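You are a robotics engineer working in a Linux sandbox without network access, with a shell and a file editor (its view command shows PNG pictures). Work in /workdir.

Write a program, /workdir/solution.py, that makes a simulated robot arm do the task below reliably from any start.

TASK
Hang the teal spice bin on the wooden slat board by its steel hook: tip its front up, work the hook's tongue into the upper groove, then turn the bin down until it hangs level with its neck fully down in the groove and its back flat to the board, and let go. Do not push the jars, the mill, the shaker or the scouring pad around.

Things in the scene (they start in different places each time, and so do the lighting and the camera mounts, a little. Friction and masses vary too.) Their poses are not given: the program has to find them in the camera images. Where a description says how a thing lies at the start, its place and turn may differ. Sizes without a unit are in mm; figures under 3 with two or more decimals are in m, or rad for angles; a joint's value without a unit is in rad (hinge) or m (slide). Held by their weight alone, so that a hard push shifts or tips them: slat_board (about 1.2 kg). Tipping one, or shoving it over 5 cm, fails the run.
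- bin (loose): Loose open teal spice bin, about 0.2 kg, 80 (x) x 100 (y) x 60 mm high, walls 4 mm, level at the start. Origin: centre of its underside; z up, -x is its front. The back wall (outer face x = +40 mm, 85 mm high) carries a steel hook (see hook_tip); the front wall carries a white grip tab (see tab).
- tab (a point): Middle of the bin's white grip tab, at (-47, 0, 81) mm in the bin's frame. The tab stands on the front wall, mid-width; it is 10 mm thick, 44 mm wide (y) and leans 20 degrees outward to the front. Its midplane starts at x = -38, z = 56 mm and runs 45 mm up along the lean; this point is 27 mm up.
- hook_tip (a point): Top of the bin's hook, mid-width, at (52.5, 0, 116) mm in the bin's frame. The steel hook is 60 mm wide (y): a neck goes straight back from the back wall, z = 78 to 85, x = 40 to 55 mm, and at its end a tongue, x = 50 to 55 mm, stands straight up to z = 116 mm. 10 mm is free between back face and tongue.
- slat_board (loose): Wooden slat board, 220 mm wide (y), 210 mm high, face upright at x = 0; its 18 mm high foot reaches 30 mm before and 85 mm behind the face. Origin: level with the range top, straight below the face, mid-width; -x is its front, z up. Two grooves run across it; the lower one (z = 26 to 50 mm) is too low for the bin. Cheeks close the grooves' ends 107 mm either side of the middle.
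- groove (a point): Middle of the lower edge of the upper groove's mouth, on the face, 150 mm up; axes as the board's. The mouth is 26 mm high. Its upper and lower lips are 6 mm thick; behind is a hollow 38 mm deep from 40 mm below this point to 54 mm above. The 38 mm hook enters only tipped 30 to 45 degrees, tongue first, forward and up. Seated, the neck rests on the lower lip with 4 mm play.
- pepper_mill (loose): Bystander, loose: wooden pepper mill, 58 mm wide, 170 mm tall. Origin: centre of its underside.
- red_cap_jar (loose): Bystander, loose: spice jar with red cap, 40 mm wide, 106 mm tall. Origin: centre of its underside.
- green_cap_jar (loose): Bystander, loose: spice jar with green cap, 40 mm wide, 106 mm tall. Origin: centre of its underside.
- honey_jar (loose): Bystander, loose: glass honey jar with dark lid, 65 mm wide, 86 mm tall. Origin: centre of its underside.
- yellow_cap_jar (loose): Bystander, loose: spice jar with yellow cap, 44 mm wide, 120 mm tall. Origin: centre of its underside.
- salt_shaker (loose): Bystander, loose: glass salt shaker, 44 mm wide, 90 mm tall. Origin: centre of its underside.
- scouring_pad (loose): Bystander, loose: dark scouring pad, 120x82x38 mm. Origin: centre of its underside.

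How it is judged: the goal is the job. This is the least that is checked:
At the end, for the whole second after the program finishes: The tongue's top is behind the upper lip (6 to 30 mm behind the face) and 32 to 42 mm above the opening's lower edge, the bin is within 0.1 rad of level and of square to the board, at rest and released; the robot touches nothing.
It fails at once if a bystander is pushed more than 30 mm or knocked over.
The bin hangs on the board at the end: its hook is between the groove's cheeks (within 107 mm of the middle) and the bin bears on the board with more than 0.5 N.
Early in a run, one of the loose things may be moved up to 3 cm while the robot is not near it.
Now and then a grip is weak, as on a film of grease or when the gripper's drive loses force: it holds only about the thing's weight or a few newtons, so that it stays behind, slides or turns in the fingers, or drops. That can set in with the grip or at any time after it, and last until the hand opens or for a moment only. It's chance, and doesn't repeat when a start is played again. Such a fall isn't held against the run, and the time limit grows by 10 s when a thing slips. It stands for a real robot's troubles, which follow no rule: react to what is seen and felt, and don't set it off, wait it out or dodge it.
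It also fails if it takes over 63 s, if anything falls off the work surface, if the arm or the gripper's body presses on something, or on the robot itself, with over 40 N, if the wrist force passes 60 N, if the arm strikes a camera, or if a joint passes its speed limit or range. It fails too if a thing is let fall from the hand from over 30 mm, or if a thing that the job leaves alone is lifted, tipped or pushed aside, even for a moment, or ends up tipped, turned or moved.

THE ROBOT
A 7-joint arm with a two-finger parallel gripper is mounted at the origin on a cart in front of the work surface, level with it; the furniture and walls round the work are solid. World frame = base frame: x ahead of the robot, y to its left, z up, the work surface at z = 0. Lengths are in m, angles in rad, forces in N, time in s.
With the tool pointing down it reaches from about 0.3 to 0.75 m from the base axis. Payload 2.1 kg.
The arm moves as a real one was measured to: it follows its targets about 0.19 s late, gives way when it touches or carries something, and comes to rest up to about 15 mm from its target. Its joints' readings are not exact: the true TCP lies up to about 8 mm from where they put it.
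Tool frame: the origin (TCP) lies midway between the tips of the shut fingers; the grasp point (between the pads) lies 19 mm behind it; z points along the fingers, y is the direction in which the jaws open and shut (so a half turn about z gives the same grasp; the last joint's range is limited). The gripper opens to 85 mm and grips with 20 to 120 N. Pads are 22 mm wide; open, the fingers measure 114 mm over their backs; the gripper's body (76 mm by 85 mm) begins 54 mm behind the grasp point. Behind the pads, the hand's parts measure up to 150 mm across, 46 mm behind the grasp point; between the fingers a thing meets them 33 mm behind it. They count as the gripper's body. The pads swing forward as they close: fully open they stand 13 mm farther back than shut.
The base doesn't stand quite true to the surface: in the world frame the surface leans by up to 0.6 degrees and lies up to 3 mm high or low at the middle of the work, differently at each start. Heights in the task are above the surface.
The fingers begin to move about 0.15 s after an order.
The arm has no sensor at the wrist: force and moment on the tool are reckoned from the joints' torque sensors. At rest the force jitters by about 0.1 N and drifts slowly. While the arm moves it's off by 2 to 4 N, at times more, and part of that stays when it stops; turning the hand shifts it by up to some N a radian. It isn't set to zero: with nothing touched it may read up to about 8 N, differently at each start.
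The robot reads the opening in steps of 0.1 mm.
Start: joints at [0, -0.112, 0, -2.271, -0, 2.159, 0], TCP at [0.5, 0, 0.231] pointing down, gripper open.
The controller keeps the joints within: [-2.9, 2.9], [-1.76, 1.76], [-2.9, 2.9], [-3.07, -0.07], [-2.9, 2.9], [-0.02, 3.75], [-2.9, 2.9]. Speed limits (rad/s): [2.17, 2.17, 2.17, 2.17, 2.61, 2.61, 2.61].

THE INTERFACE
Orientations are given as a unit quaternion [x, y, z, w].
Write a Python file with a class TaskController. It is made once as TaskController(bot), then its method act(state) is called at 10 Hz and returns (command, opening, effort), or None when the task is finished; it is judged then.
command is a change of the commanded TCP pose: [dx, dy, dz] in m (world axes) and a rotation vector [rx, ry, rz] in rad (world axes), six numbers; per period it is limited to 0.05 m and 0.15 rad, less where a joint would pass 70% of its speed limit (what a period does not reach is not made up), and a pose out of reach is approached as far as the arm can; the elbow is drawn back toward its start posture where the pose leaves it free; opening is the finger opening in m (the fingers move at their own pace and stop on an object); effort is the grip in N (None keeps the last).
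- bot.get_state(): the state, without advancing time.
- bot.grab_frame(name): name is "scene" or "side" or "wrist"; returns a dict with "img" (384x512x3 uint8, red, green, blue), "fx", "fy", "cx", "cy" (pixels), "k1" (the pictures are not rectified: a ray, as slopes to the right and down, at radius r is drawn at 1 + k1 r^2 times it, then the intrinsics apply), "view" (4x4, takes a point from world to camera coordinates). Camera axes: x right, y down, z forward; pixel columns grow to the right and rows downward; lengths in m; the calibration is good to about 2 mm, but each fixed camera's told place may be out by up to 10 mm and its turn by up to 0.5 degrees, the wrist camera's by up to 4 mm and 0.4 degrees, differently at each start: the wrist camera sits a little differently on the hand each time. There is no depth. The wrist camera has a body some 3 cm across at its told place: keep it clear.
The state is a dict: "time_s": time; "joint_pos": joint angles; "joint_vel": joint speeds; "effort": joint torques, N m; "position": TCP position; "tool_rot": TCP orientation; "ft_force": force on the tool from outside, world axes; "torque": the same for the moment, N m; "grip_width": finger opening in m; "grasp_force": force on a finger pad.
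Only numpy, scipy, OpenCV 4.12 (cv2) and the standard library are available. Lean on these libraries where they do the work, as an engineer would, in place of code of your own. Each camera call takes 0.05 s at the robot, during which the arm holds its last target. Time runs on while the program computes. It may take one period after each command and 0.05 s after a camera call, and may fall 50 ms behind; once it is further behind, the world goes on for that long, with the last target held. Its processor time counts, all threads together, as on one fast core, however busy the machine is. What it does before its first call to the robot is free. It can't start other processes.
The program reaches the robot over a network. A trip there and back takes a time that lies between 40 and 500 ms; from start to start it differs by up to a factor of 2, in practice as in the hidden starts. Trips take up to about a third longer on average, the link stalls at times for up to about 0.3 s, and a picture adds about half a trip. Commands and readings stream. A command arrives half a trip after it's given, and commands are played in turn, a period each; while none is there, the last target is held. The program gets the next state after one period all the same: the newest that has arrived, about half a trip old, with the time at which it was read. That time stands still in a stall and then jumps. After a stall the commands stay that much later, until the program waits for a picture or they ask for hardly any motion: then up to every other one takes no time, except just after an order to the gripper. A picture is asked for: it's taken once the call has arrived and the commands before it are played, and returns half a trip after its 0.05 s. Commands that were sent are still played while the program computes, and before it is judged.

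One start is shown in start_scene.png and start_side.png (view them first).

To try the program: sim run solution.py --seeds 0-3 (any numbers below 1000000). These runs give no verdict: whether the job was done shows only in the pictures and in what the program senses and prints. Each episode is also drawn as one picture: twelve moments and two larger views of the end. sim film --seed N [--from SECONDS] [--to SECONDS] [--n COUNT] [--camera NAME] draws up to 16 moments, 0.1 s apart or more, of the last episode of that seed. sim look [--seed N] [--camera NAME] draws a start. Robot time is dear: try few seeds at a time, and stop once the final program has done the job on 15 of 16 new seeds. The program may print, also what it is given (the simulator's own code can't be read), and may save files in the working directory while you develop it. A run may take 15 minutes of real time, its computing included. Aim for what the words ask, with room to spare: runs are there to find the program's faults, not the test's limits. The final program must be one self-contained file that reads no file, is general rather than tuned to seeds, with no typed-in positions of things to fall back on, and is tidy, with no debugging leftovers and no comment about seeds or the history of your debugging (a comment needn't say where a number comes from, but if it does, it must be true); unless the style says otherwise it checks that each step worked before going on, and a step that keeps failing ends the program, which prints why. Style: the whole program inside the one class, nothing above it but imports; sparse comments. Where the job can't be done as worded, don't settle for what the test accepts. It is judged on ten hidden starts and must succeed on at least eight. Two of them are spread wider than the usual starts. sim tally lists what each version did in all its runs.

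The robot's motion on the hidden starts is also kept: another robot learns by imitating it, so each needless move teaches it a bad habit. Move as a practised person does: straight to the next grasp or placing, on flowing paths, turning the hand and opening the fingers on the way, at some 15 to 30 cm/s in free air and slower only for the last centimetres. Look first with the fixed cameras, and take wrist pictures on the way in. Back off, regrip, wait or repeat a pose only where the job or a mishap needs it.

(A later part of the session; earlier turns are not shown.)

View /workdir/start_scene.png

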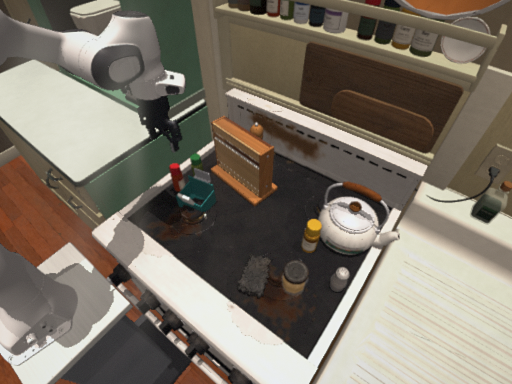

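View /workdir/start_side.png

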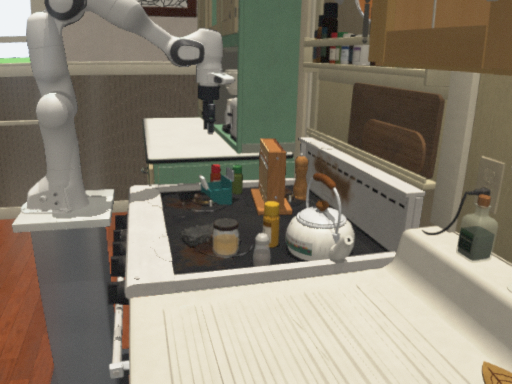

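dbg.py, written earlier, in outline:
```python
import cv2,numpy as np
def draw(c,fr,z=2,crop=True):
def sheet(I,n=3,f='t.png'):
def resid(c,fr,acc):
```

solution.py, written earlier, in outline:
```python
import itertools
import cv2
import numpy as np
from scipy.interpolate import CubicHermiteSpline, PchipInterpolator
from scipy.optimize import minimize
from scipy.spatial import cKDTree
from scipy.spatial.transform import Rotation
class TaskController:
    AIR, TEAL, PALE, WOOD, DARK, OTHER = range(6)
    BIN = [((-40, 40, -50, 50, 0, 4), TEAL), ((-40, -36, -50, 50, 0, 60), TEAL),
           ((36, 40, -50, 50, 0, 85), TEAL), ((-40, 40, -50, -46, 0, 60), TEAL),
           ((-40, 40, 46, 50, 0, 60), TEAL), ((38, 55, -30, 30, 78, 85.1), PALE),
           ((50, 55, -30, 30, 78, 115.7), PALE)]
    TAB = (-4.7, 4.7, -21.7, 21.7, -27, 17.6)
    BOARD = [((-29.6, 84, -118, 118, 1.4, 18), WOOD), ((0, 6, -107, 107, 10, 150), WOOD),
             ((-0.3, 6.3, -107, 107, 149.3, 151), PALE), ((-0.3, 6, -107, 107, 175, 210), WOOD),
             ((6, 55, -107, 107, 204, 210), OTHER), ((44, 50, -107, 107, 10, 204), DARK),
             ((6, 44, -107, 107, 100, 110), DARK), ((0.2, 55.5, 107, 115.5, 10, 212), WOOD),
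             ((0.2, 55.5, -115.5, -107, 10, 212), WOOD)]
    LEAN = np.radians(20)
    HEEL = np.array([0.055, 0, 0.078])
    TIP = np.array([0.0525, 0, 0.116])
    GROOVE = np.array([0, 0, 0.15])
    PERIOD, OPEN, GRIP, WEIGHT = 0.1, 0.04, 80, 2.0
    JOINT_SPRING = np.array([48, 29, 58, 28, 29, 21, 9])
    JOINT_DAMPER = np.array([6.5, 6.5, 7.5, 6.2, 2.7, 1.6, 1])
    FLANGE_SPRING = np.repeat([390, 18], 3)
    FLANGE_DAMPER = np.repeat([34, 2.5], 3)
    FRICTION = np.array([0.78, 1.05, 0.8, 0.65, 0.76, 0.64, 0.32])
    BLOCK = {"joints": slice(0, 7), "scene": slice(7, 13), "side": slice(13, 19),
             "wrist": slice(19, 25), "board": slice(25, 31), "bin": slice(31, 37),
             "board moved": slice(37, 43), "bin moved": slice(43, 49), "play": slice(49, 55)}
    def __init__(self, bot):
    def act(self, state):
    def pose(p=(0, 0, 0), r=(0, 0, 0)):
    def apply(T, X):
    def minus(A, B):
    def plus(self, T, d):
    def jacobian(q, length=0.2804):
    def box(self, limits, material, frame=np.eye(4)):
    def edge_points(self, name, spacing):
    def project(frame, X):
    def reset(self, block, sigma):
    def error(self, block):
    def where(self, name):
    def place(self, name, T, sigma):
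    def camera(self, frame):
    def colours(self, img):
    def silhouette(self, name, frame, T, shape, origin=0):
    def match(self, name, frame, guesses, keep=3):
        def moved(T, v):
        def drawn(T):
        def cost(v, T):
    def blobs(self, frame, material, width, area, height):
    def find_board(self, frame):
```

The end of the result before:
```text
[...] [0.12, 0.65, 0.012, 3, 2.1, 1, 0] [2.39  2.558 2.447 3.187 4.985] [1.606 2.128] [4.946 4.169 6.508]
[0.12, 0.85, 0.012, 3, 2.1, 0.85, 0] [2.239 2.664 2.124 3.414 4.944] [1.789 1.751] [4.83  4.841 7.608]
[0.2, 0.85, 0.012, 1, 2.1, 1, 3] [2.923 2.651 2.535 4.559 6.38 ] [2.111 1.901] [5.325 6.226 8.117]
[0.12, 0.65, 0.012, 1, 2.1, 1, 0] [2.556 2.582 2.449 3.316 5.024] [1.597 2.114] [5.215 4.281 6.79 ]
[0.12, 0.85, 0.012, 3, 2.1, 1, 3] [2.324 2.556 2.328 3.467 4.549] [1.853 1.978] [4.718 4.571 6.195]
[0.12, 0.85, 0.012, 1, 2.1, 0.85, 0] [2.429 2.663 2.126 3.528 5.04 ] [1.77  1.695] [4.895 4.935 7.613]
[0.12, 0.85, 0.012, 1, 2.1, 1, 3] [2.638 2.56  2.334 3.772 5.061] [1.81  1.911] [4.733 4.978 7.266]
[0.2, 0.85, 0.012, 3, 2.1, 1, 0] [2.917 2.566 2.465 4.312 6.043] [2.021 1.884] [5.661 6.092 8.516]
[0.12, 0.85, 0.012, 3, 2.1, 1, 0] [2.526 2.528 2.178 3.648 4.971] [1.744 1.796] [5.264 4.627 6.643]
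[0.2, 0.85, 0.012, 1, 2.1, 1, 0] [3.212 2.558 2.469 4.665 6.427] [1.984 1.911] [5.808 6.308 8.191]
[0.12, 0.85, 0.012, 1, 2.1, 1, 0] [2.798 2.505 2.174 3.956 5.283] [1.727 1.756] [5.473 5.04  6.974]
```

```bash
cd /workdir; sed -i 's/GAIN=\[.*/GAIN=[.15,.75,.012,3,2.1,.9,6]/' solution.py; cat > wrap.txt <<'E'

import pickle, traceback
Base = TaskController
np.set_printoptions(precision=1, suppress=True, linewidth=200)
class TaskController(Base):
    def __init__(s, bot):
        super().__init__(bot); s.log = []; s.F = []; s.ev = []
    def picture(s, n):
        f = super().picture(n); f['st'] = s.state; f['k'] = len(s.log); s.F.append(f); return f
    def place(s, *a):
        s.ev.append(('place', a)); super().place(*a)
    def heel(s):
        if len(s.anchor) < 2: return np.zeros(6)
        B = np.linalg.inv(s.where('board')) @ (s.hand() if s.held else np.eye(4)) @ s.where('bin')
        return np.r_[(s.apply(B, s.HEEL) - s.GROOVE) * 1e3, np.degrees(s.minus(B, np.eye(4))[3:])]
    def refine(s, f, *a, **k):
        s.ev.append(('refine', f, a, k, s.held, s.P[31:37, 31:37].copy()))
        r = super().refine(f, *a, **k); f['snap'] = (s.x.copy(), dict(s.anchor), s.held)
        if VERB: print('%.1f' % s.state['time_s'], f['name'], {k: round(float(v), 2) for k, v in r.items()}, 'heel', s.heel(), ('slip %s' % (s.minus(s.where('bin') @ s.tab, s.gripped @ s.tab) * np.repeat([1e3, 57.3], 3))) if s.held else '')
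        return r
    def act(s, st):
        try: r = super().act(st)
        except Exception: print(traceback.format_exc()); r = None
        r = s.fault(r) if r else r
        s.log.append(dict(st=st, cmd=s.command, goal=s.goal, miss=s.miss, trim=s.trim, held=s.held, heel=s.heel(), load=s.load, hook=s.free_trim is not None))
        if r is None or len(s.log) % 600 == 0:
            n = 'r%d' % (abs(s.F[0]['view'][0, 3]) * 1e5)
            for f in s.F: f.pop('smooth', 0); f.pop('colours', 0)
            pickle.dump((s.log, s.F, s.ev, s.heights), open('/workdir/d/%s.pk' % n, 'wb'))
            print(n, 'end', s.heel(), 'tilt %.0f' % np.degrees(s.tilt), 'spot', round(s.spot, 3), getattr(s, 'route', 0), 'board', s.where('board')[:3, 3] * 1e3)
            if VERB: print('cam', s.x[19:25] * 1e3, 'joints', s.x[:7] * 1e3)
        return r
    def fault(s, r): return r
E
cat > go.sh <<'E'
# usage: go.sh seeds verbose [extra]
(cat solution.py; echo "VERB=$2"; cat wrap.txt $3) > dev.py; sim run dev.py --seeds $1
E
cat > rep.py <<'E'
import sys,pickle
from solution import *
from dbg import *
log,F,ev,hts=pickle.load(open('d/%s.pk'%sys.argv[1],'rb'));c=TaskController(None);I=[]
t0,t1,stp=map(float,sys.argv[2:5])
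for l in log[::int(stp)]:
    st=l['st']
    if t0<=st['time_s']<=t1:print('%.1f'%st['time_s'],'H'*l['hook'],l['heel'],'miss',l['miss'][:3]*1e3,'trim',l['trim'][:3]*1e3,'F',st['ft_force'],'%.1f %.0f'%(st['grip_width']*1e3,st['grasp_force']))
for f in F:
    if 'snap' in f and t0<=f['st']['time_s']<=t1:
        f['smooth']=cv2.GaussianBlur(np.float32(f['img']),(0,0),.6);c.x,c.anchor,c.held=f['snap'];I.append(cv2.putText(draw(c,f,1.25),'%.1f'%f['st']['time_s'],(5,25),0,.8,(0,255,255),2))
sheet(I)
E
sh go.sh 0 1
```

```text
seed 0: ran (16.26 s, 0.13 s of it while the program computed)
  peaks (forces smoothed over 0.04 s; joint_speed as a share of its limit): {'wrist_N': 4.88, 'joint_speed': 0.51}
  printed:
    0.1 scene {'bin': 1.0, 'board': 0.84} heel [-123.6    4.6  -71.    -0.2    0.2    7.4] 
    0.4 wrist {'bin': 0.87} heel [-124.6    4.3  -69.9   -0.2    0.     7.9] 
    2.2 wrist {'bin': 0.95} heel [-124.5    4.4  -69.9   -0.3    0.     8. ] 
    2.8 wrist {'bin': 0.89} heel [-124.6    4.5  -69.9   -0.3    0.1    8.1] 
    4.6 scene {'board': 0.86} heel [-124.3    4.8  -69.6   -0.4    0.2    8. ] 
    5.2 wrist {'bin': 0.99, 'board': 1.0} heel [-118.3    4.9  -47.5   -0.8    0.2    8.2] slip [-0.3 -0.3  0.1 -0.2 -0.1  0.1]
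    6.0 wrist {'bin': 1.0, 'board': 1.0} heel [-48.1 -50.6  28.8  -0.2  -0.6  -0.3] slip [-0.3 -0.4  0.7 -0.1  0.2  0.2]
    7.7 wrist {'bin': 1.0, 'board': 1.0} heel [-35.6 -51.4 -18.8  -0.3  43.2   0.7] slip [-0.1 -0.5 -0.3 -0.2  0.2  0.2]
    7.9 side {'bin': 0.97, 'board': 0.68} heel [-36.6 -50.8 -16.8  -0.3  43.2   0.5] slip [-0.2 -0.6 -0.6 -0.2  0.2  0.2]
    8.1 scene {'bin': 0.98, 'board': 0.97} heel [-36.9 -50.2 -17.1  -0.3  43.3   0.5] slip [-0.1 -0.7 -0.3 -0.2  0.2  0.2]
    13.7 wrist {'bin': 1.0, 'board': 0.88} heel [ 11.9 -49.2   0.6   0.   -0.6   0.2] slip [-0.2 -0.6 -0.6 -0.1  0.3  0.1]
    None
    14.9 wrist {'bin': 0.91, 'board': 0.89} heel [ 12.1 -50.6  -0.4  -0.6  -1.7  -0.9] 
    True
    r56021 end [ 12.1 -50.6  -0.4  -0.6  -1.7  -0.9] tilt 43 spot -0.05 [0.1, 0] board [ 678.  -197.3    2.5]
    cam [ 1.7  2.2 -0.1  0.7 -3.9 -2.7] joints [-0.2  2.2 -2.7 -3.5  2.2 -7.9  1.4]
seed 0 drawn, picture: /workdir/pics/film_6_0.png
1 run
```

```bash
cd /workdir; python3 rep.py r56021 2 99 1
```

View /workdir/t.png

View /workdir/pics/film_6_0.png

```text
2.1  [-124.5    4.4  -69.9   -0.3    0.     8. ] miss [ 2.8 -2.1  1.1] trim [ 0.5 -0.4  0.9] F [ 4.8 -3.5 -0.7] 40.0 0
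2.3  [-124.5    4.4  -69.9   -0.3    0.     8. ] miss [ 2.3 -3.4  0.9] trim [ 0.6 -0.5  0.9] F [ 4.4 -4.  -0.5] 40.0 0
2.4  [-124.5    4.4  -69.9   -0.3    0.     8. ] miss [ 2.4 -4.6  0.9] trim [ 0.7 -0.7  1. ] F [ 4.1 -4.1  0.2] 40.0 0
2.5  [-124.5    4.4  -69.9   -0.3    0.     8. ] miss [ 2.4 -4.5  0.6] trim [ 0.8 -0.9  1. ] F [ 4.  -4.8  1.4] 40.0 0
2.6  [-124.6    4.5  -69.9   -0.3    0.1    8.1] miss [ 2.4 -4.5  0.6] trim [ 0.8 -0.9  1. ] F [ 5.2 -4.9  0.7] 40.0 0
2.9  [-124.6    4.5  -69.9   -0.3    0.1    8.1] miss [ 0.1 -3.2  1.2] trim [ 0.8 -1.2  1.1] F [ 5.6 -4.5 -0.4] 40.0 0
3.0  [-124.6    4.5  -69.9   -0.3    0.1    8.1] miss [ 0.1 -1.   0.4] trim [ 0.8 -1.3  1.2] F [ 5.5 -3.6  0. ] 40.0 0
3.1  [-124.6    4.5  -69.9   -0.3    0.1    8.1] miss [-0.5  0.9  0.2] trim [ 0.8 -1.2  1.2] F [ 6.4 -3.6  0.1] 40.0 0
3.2  [-124.6    4.5  -69.9   -0.3    0.1    8.1] miss [-0.2  2.3 -0.1] trim [ 0.8 -1.   1.2] F [ 5.9 -4.7  0.1] 40.0 0
3.3  [-124.6    4.5  -69.9   -0.3    0.1    8.1] miss [ 0.2  1.7 -0.2] trim [ 0.8 -0.8  1.2] F [ 5.3 -4.8  0.8] 40.0 0
3.4  [-124.6    4.5  -69.9   -0.3    0.1    8.1] miss [ 0.5 -0.2  0.1] trim [ 0.8 -0.8  1.2] F [ 4.2 -5.   0.8] 40.0 0
3.5  [-124.6    4.5  -69.9   -0.3    0.1    8.1] miss [ 0.4 -2.2  0.3] trim [ 0.9 -1.1  1.2] F [ 3.8 -3.9  1. ] 40.0 0
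3.6  [-124.6    4.5  -69.9   -0.3    0.1    8.1] miss [ 0.2 -3.6 -0. ] trim [ 0.9 -1.6  1.2] F [ 4.  -4.4 -0.4] 40.0 0
3.7  [-124.6    4.5  -69.9   -0.3    0.1    8.1] miss [ 0.3 -3.9 -0.3] trim [ 1.  -2.2  1.2] F [ 4.5 -4.1 -0.2] 40.0 0
3.8  [-124.6    4.5  -69.9   -0.3    0.1    8.1] miss [ 0.4 -2.8  0.6] trim [ 1.  -2.6  1.3] F [ 4.7 -4.5 -0.4] 40.0 0
3.9  [-124.6    4.5  -69.9   -0.3    0.1    8.1] miss [ 0.2 -1.2  2.8] trim [ 1.1 -2.8  1.7] F [ 4.7 -4.5 -0.1] 40.0 0
4.0  [-124.6    4.5  -69.9   -0.3    0.1    8.1] miss [0.3 0.6 3.7] trim [ 1.1 -2.7  2.2] F [ 4.4 -3.5 -0. ] 40.0 0
4.1  [-124.6    4.5  -69.9   -0.3    0.1    8.1] miss [0.7 2.  3.7] trim [ 1.2 -2.4  2.8] F [ 4.5 -3.1 -0.2] 40.0 0
4.2  [-124.6    4.5  -69.9   -0.3    0.1    8.1] miss [1.  2.8 3.5] trim [ 1.4 -2.   3.3] F [ 4.9 -3.  -0.5] 40.0 0
4.3  [-124.6    4.5  -69.9   -0.3    0.1    8.1] miss [0.4 2.6 2.7] trim [ 1.4 -1.6  3.7] F [ 5.1 -3.5 -1.3] 40.0 0
4.4  [-124.3    4.8  -69.6   -0.4    0.2    8. ] miss [0.4 2.6 2.7] trim [ 1.4 -1.6  3.7] F [ 4.2 -4.1 -2. ] 40.0 0
4.8  [-123.3    5.2  -69.    -0.4    0.1    8.1] miss [-1.4 -0.2  0.5] trim [ 1.2 -1.6  3.8] F [ 1.9 -5.4 -2.4] 9.5 37
4.8  [-123.8    5.3  -69.4   -0.4    0.1    8.1] miss [-0.8 -0.3  0.8] trim [ 1.2 -1.7  3.8] F [ 4.7 -5.  -2.1] 9.0 79
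4.9  [-123.8    5.3  -69.3   -0.4    0.1    8.1] miss [-0.9 -0.2  0.8] trim [ 1.1 -1.7  3.9] F [ 4.6 -4.6 -3.4] 9.0 79
5.0  [-118.3    4.9  -47.5   -0.8    0.2    8.2] miss [-0.9 -0.2  0.8] trim [ 1.1 -1.7  3.9] F [ 4.3 -4.8 -5.8] 9.0 79
5.3  [-117.9    6.1  -34.3   -0.6   -0.2    8.1] miss [-4.5 -2.5  1.1] trim [ 1.  -1.7  3.9] F [ 6.1 -4.4 -4.6] 9.0 79
5.4  [-119.2    6.8  -26.6   -0.5   -0.6    8. ] miss [-2.2 -4.   0.3] trim [ 0.9 -1.9  3.9] F [ 4.4 -4.  -4.9] 9.0 79
5.5  [-117.3    5.2  -17.2   -0.5   -0.4    7.8] miss [-0.9 -4.8 -1.2] trim [ 0.9 -2.   3.9] F [ 3.7 -4.3 -6.6] 9.0 79
5.6  [-109.8   -0.1   -2.3   -0.4   -0.4    6.9] miss [-1.4 -4.9 -0.7] trim [ 0.9 -2.   3.9] F [ 3.7 -3.1 -4.5] 9.0 79
5.7  [-98.2 -10.7  15.8  -0.1  -0.5   5.4] miss [ 0.2 -4.7 -3.9] trim [ 0.9 -2.2  3.7] F [ 5.3 -4.5 -4.1] 9.0 79
5.8  [-48.1 -50.6  28.8  -0.2  -0.6  -0.3] miss [ 0.2 -4.7 -3.9] trim [ 0.9 -2.2  3.7] F [ 2.1 -2.2 -3.8] 9.0 79
6.1  [-40.5 -55.   23.5   0.   -0.1  -0.9] miss [-0.9  0.9  4.1] trim [ 0.8 -2.2  4. ] F [ 5.4 -4.  -3.9] 9.0 79
6.2  [-39.4 -56.   18.2   0.1   0.3  -1.1] miss [-2.   1.5  8.7] trim [ 0.7 -2.1  4.2] F [ 3.8 -4.4 -4.8] 9.0 79
6.3  [-35.1 -57.1  18.4   0.1   1.1  -1.5] miss [-2.6  0.8  8.6] trim [ 0.6 -2.   4.4] F [ 3.4 -4.5 -6. ] 9.0 79
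6.4  [-27.  -58.2  21.9   0.2   2.9  -1.7] miss [-2.9 -1.8  5.4] trim [ 0.4 -2.1  4.7] F [ 5.2 -4.5 -4.8] 9.0 79
6.5  [-20.5 -59.5  24.2   0.4   6.   -1.9] miss [-2.  -3.6  2. ] trim [ 0.3 -2.3  4.8] F [ 4.4 -4.7 -4.2] 9.0 79
6.6  [-17.4 -60.4  23.5   0.6  10.   -1.9] miss [-1.2 -3.6 -0.6] trim [ 0.3 -2.5  4.7] F [ 4.5 -4.9 -4.9] 9.0 79
6.7  [-17.  -60.5  20.    0.6  14.6  -1.8] miss [-0.2 -3.2 -2.1] trim [ 0.3 -2.6  4.6] F [ 4.2 -4.3 -5.5] 9.0 79
6.8  [-18.7 -59.6  14.2   0.6  20.   -1.6] miss [ 0.5 -2.4 -2.6] trim [ 0.3 -2.7  4.5] F [ 3.6 -5.3 -6.4] 9.0 79
6.9  [-21.3 -58.5   8.5   0.6  24.6  -1.3] miss [ 0.5 -1.7 -2.7] trim [ 0.3 -2.8  4.3] F [ 3.9 -4.2 -7.2] 9.0 79
7.0  [-24.9 -57.1   1.9   0.5  29.6  -0.9] miss [ 0.2 -0.7 -2.4] trim [ 0.3 -2.9  4.1] F [ 3.8 -5.  -6.6] 9.0 79
7.1  [-29.5 -55.5  -5.3   0.3  34.5  -0.6] miss [-0.3  0.3 -1.6] trim [ 0.3 -2.9  4. ] F [ 4.1 -5.6 -7.6] 9.0 79
7.2  [-33.7 -54.1 -11.4   0.2  38.3  -0.3] miss [-0.9  1.2 -0.3] trim [ 0.2 -2.7  3.9] F [ 4.7 -5.1 -7. ] 9.0 79
7.3  [-37.2 -52.8 -16.7   0.   41.2  -0. ] miss [-1.5  1.5  1.3] trim [-0.  -2.5  4.1] F [ 5.6 -5.3 -7.5] 9.0 79
7.4  [-39.  -51.8 -20.6  -0.1  42.9   0.1] miss [-2.4  1.7  3.1] trim [-0.4 -2.2  4.6] F [ 5.3 -6.1 -7.5] 9.0 79
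7.5  [-38.9 -51.4 -22.3  -0.2  43.3   0.1] miss [-3.2  1.6  4.3] trim [-0.9 -2.   5.2] F [ 5.2 -5.9 -8.7] 9.0 79
7.6 H [-36.9 -50.2 -17.1  -0.3  43.3   0.5] miss [-3.2  1.6  4.3] trim [-0.9 -2.   5.2] F [ 5.7 -5.8 -8.3] 9.0 79
8.2 H [-37.1 -50.2 -17.5  -0.3  43.4   0.5] miss [-0.2  0.2  0.2] trim [-0.9 -1.9  5.2] F [ 6.8 -4.7 -8.5] 9.0 79
8.3 H [-37.1 -50.2 -17.6  -0.3  43.4   0.5] miss [-0.1  0.2  0.3] trim [-0.9 -1.9  5.3] F [ 6.6 -4.8 -8.3] 9.0 79
8.4 H [-37.  -50.3 -17.3  -0.3  43.3   0.4] miss [0.1 0.  0.4] trim [-0.9 -1.9  5.3] F [ 6.3 -5.  -8.3] 9.0 79
8.5 H [-35.9 -50.8 -16.2  -0.4  43.2   0.3] miss [0.7 0.  0.2] trim [-0.8 -1.9  5.4] F [ 5.7 -4.9 -8.5] 9.0 79
8.6 H [-33.2 -51.7 -14.   -0.5  42.9   0.1] miss [ 0.8  1.  -1.1] trim [-0.7 -1.8  5.2] F [ 5.  -4.3 -8. ] 9.0 79
8.7 H [-29.2 -53.  -11.8  -0.6  42.5  -0.1] miss [ 0.7  2.3 -2.1] trim [-0.6 -1.4  4.9] F [ 4.2 -4.9 -8. ] 9.0 79
8.8 H [-26.4 -53.8 -10.7  -0.7  42.4  -0.1] miss [ 1.   3.2 -2.3] trim [-0.5 -1.   4.6] F [ 4.4 -4.8 -8. ] 9.0 79
8.9 H [-24.2 -54.2 -10.4  -0.7  42.5  -0.1] miss [ 1.4  3.7 -2. ] trim [-0.3 -0.4  4.3] F [ 3.9 -4.5 -7.9] 9.0 79
9.0 H [-22.3 -54.  -10.4  -0.7  42.6  -0.1] miss [ 1.3  3.6 -1.4] trim [-0.1  0.1  4.1] F [ 3.6 -5.5 -7.7] 9.0 79
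9.1 H [-20.3 -53.5 -10.1  -0.6  42.7  -0. ] miss [ 1.2  3.1 -1. ] trim [0.1 0.5 3.9] F [ 2.7 -6.1 -7.7] 9.0 79
9.2 H [-17.8 -52.6  -9.4  -0.6  42.8   0. ] miss [ 0.9  2.4 -0.6] trim [0.2 0.8 3.9] F [ 3.1 -5.5 -7.5] 9.0 79
9.3 H [-15.7 -52.   -8.5  -0.5  42.9   0.1] miss [ 0.8  1.8 -0.3] trim [0.3 1.1 3.8] F [ 3.  -5.6 -6.8] 9.0 79
9.4 H [-13.6 -51.5  -7.5  -0.4  42.9   0.1] miss [ 0.5  1.4 -0.1] trim [0.4 1.3 3.8] F [ 3.8 -5.3 -7.5] 9.0 79
9.4 H [-12.3 -51.2  -6.8  -0.3  43.    0.1] miss [0.5 1.2 0.1] trim [0.5 1.5 3.8] F [ 3.2 -5.5 -7.9] 9.0 79
9.6 H [-10.5 -51.   -5.5  -0.3  43.    0.1] miss [0.3 1.  0.3] trim [0.5 1.6 3.9] F [ 3.3 -5.7 -8.2] 9.0 79
9.7 H [ -9.4 -50.9  -4.2  -0.3  43.    0.1] miss [0.2 0.9 0.4] trim [0.5 1.8 3.9] F [ 3.2 -6.4 -8. ] 9.0 79
9.8 H [ -8.3 -50.9  -2.4  -0.3  43.1   0.1] miss [0.3 0.9 0.4] trim [0.6 1.9 4. ] F [ 3.4 -6.5 -8.2] 9.0 79
9.9 H [ -7.1 -50.8  -0.6  -0.3  43.1   0.1] miss [0.3 0.8 0.2] trim [0.6 2.  4. ] F [ 3.9 -6.5 -7.9] 9.0 79
10.0 H [ -6.2 -50.7   0.7  -0.2  43.1   0.1] miss [0.5 0.7 0.2] trim [0.7 2.1 4. ] F [ 3.6 -7.1 -7.3] 9.0 79
10.1 H [ -5.1 -50.5   1.7  -0.2  43.1   0.1] miss [ 0.5  0.5 -0.2] trim [0.8 2.2 4. ] F [ 3.3 -6.5 -7.4] 9.0 79
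10.2 H [ -3.9 -50.3   2.   -0.2  43.    0.1] miss [ 0.4  0.4 -0.3] trim [0.8 2.2 4. ] F [ 3.8 -6.1 -7. ] 9.0 79
10.3 H [ -2.9 -49.6   2.1  -0.1  42.9   0.1] miss [ 0.4 -0.3 -0.2] trim [0.9 2.2 4. ] F [ 3.5 -7.  -7.1] 9.0 79
10.4 H [  1.1 -49.3   2.2  -0.   42.    0.1] miss [-1.3 -0.5  0.8] trim [0.7 2.1 4.1] F [ 3.9 -6.  -6.3] 9.0 79
10.5 H [  4.2 -49.3   2.5  -0.   40.9   0.1] miss [-3.  -0.4  1.7] trim [0.3 2.1 4.3] F [ 4.3 -4.9 -6.6] 9.0 79
10.6 H [  5.2 -49.7   3.2   0.   39.9   0. ] miss [-3.2 -0.1  1.6] trim [-0.1  2.1  4.5] F [ 3.9 -5.  -6.2] 9.0 79
10.7 H [  5.7 -50.2   4.    0.1  38.9  -0.1] miss [-2.8  0.3  1.1] trim [-0.5  2.1  4.6] F [ 4.8 -5.3 -5.8] 9.0 79
10.8 H [  6.1 -50.5   4.5   0.1  37.8  -0.1] miss [-2.5  0.5  0.9] trim [-0.8  2.1  4.7] F [ 4.7 -4.9 -5.4] 9.0 79
10.9 H [  6.5 -50.8   4.7   0.2  36.4  -0.2] miss [-2.   0.6  0.5] trim [-1.   2.2  4.8] F [ 4.8 -4.7 -4.7] 9.0 79
11.0 H [  6.8 -50.8   4.8   0.2  35.1  -0.3] miss [-1.5  0.4  0.3] trim [-1.2  2.3  4.8] F [ 5.6 -4.9 -5.7] 9.0 79
11.1 H [  7.1 -50.8   4.8   0.2  33.6  -0.5] miss [-1.   0.1  0.2] trim [-1.3  2.3  4.9] F [ 5.1 -5.2 -6.1] 9.0 79
11.2 H [  7.5 -50.6   4.9   0.3  32.1  -0.6] miss [-0.5 -0.3  0.4] trim [-1.3  2.2  4.9] F [ 4.8 -5.8 -6.1] 9.0 79
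11.3 H [  8.1 -50.3   5.    0.3  30.3  -0.6] miss [-0.4 -0.7  0.3] trim [-1.4  2.2  4.9] F [ 3.9 -6.  -6.2] 9.0 79
11.4 H [  8.6 -49.8   4.9   0.4  28.3  -0.5] miss [-0.2 -1.   0.4] trim [-1.4  2.1  5. ] F [ 4.3 -5.7 -5.4] 9.0 79
11.5 H [  8.8 -49.4   4.7   0.4  26.1  -0.5] miss [ 0.3 -1.3  0.3] trim [-1.4  1.9  5. ] F [ 5.1 -5.3 -6.1] 9.0 79
11.6 H [  8.7 -49.1   4.5   0.5  24.   -0.4] miss [ 1.  -1.7  0.3] trim [-1.3  1.7  5. ] F [ 5.8 -4.9 -5.2] 9.0 79
11.7 H [  8.5 -48.7   4.5   0.5  22.1  -0.4] miss [ 1.6 -2.   0.4] trim [-1.1  1.5  5.1] F [ 5.3 -5.2 -4.6] 9.0 79
11.8 H [  8.6 -48.3   4.6   0.5  20.   -0.3] miss [ 2.  -2.3  0.3] trim [-0.9  1.3  5.1] F [ 6.  -5.4 -4.2] 9.0 79
11.9 H [  9.  -47.9   4.6   0.5  18.2  -0.2] miss [ 2.  -2.6  0.3] trim [-0.6  1.   5.1] F [ 6.4 -5.4 -4.6] 9.0 79
12.0 H [  9.4 -47.7   4.4   0.5  16.4  -0.2] miss [ 1.8 -2.7  0.4] trim [-0.4  0.7  5.2] F [ 6.6 -5.5 -4.4] 9.0 79
12.1 H [  9.7 -47.5   4.2   0.5  14.5  -0.1] miss [ 1.7 -2.8  0.3] trim [-0.3  0.4  5.2] F [ 6.2 -5.5 -4.4] 9.0 79
12.2 H [ 10.  -47.5   3.9   0.5  12.9  -0.1] miss [ 1.5 -2.8  0.6] trim [-0.1  0.1  5.3] F [ 5.8 -5.5 -4.2] 9.0 79
12.3 H [ 10.3 -47.4   3.7   0.5  10.9  -0. ] miss [ 1.4 -2.8  0.6] trim [ 0.  -0.2  5.4] F [ 4.4 -4.4 -3.5] 9.0 79
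12.4 H [ 10.8 -47.3   3.7   0.6   9.2   0. ] miss [ 1.1 -2.8  0.6] trim [ 0.2 -0.5  5.4] F [ 4.6 -4.4 -2.1] 9.0 79
12.5 H [ 11.3 -47.    3.6   0.6   7.    0.1] miss [ 0.9 -2.9  0.6] trim [ 0.3 -0.9  5.5] F [ 5.4 -5.1 -2.7] 9.0 79
12.6 H [ 11.6 -46.9   3.4   0.7   5.1   0.1] miss [ 0.9 -3.   0.6] trim [ 0.4 -1.3  5.6] F [ 5.7 -4.5 -2.5] 9.0 79
12.7 H [ 11.7 -47.    3.1   0.6   3.4   0.1] miss [ 0.9 -2.9  0.5] trim [ 0.5 -1.7  5.6] F [ 5.3 -4.8 -2.9] 9.0 79
12.8 H [ 11.9 -47.3   2.6   0.5   2.2   0.1] miss [ 1.  -2.6  0.4] trim [ 0.7 -2.   5.7] F [ 5.7 -3.9 -2.6] 9.0 79
12.9 H [ 12.1 -47.7   2.6   0.4   1.2   0.1] miss [ 1.  -2.2  0.2] trim [ 0.8 -2.3  5.7] F [ 5.9 -4.7 -2.2] 9.0 79
13.0  [ 12.3 -48.1   2.9   0.3   0.2   0.1] miss [ 1.  -1.8 -0.2] trim [ 0.8 -2.3  5.7] F [ 6.1 -5.4 -2. ] 9.0 79
13.1  [ 12.3 -48.5   2.7   0.2  -0.4   0.1] miss [ 1.2 -1.4 -0.4] trim [ 0.8 -2.3  5.7] F [ 6.1 -5.  -1.7] 9.0 79
13.2  [ 12.4 -49.1   2.4   0.   -0.6   0.1] miss [ 1.1 -0.8 -0.3] trim [ 0.8 -2.3  5.7] F [ 5.7 -4.8 -1.9] 9.0 79
13.3  [ 12.5 -49.1   2.4   0.   -0.6   0.1] miss [ 1.1 -0.8 -0.5] trim [ 0.8 -2.3  5.7] F [ 5.8 -5.2 -1.9] 9.0 79
13.4  [ 12.4 -49.1   1.8   0.1  -0.6   0.1] miss [ 1.4 -0.9 -0.5] trim [ 0.8 -2.3  5.7] F [ 5.6 -5.1 -1.5] 9.0 79
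13.5  [ 11.9 -49.2   0.6   0.   -0.6   0.2] miss [ 1.4 -0.9 -0.5] trim [ 0.8 -2.3  5.7] F [ 4.6 -4.5  0.5] 9.0 79
13.8  [ 11.9 -49.2   0.6   0.   -0.6   0.2] miss [ 2.1 -1.  -0.9] trim [ 0.8 -2.3  5.7] F [ 4.6 -4.3  0.8] 9.0 79
13.8  [ 11.9 -49.2   0.6   0.   -0.6   0.2] miss [ 2.2 -0.7 -0.9] trim [ 0.8 -2.3  5.7] F [ 4.6 -4.3  0.8] 9.0 79
13.9  [ 11.9 -49.2   0.6   0.   -0.6   0.2] miss [ 2.2 -0.7 -0.9] trim [ 0.8 -2.3  5.7] F [ 4.6 -4.9  1.4] 17.4 0
14.1  [ 11.9 -49.2   0.6   0.   -0.6   0.2] miss [ 2.2 -0.7 -0.9] trim [ 1.1 -2.4  5.6] F [ 4.7 -4.6  1. ] 33.6 0
14.2  [ 11.9 -49.2   0.6   0.   -0.6   0.2] miss [ 1.6 -0.6  0.7] trim [ 1.2 -2.5  5.7] F [ 4.7 -4.7  1.1] 40.0 0
14.3  [ 11.9 -49.2   0.6   0.   -0.6   0.2] miss [ 1.5 -0.7  0.5] trim [ 1.3 -2.5  5.7] F [ 4.5 -4.7  0.4] 40.0 0
14.3  [ 11.9 -49.2   0.6   0.   -0.6   0.2] miss [-0.   0.1 -0.4] trim [ 1.3 -2.5  5.7] F [ 5.1 -4.8 -2. ] 40.0 0
14.5  [ 11.9 -49.2   0.6   0.   -0.6   0.2] miss [-4.4  0.9 -0.9] trim [ 1.1 -2.5  5.6] F [ 5.5 -6.2 -2.7] 40.0 0
14.6  [ 11.9 -49.2   0.6   0.   -0.6   0.2] miss [-6.8  0.7 -2.3] trim [ 0.8 -2.4  5.5] F [ 4.7 -6.  -2.4] 40.0 0
14.7  [ 11.9 -49.2   0.6   0.   -0.6   0.2] miss [-7.3  0.4 -2.8] trim [ 0.3 -2.4  5.1] F [ 6.  -5.3 -2.5] 40.0 0
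14.8  [ 12.1 -50.6  -0.4  -0.6  -1.7  -0.9] miss [-7.3  0.4 -2.8] trim [ 0.3 -2.4  5.1] F [ 5.4 -5.4 -1.5] 40.0 0
```

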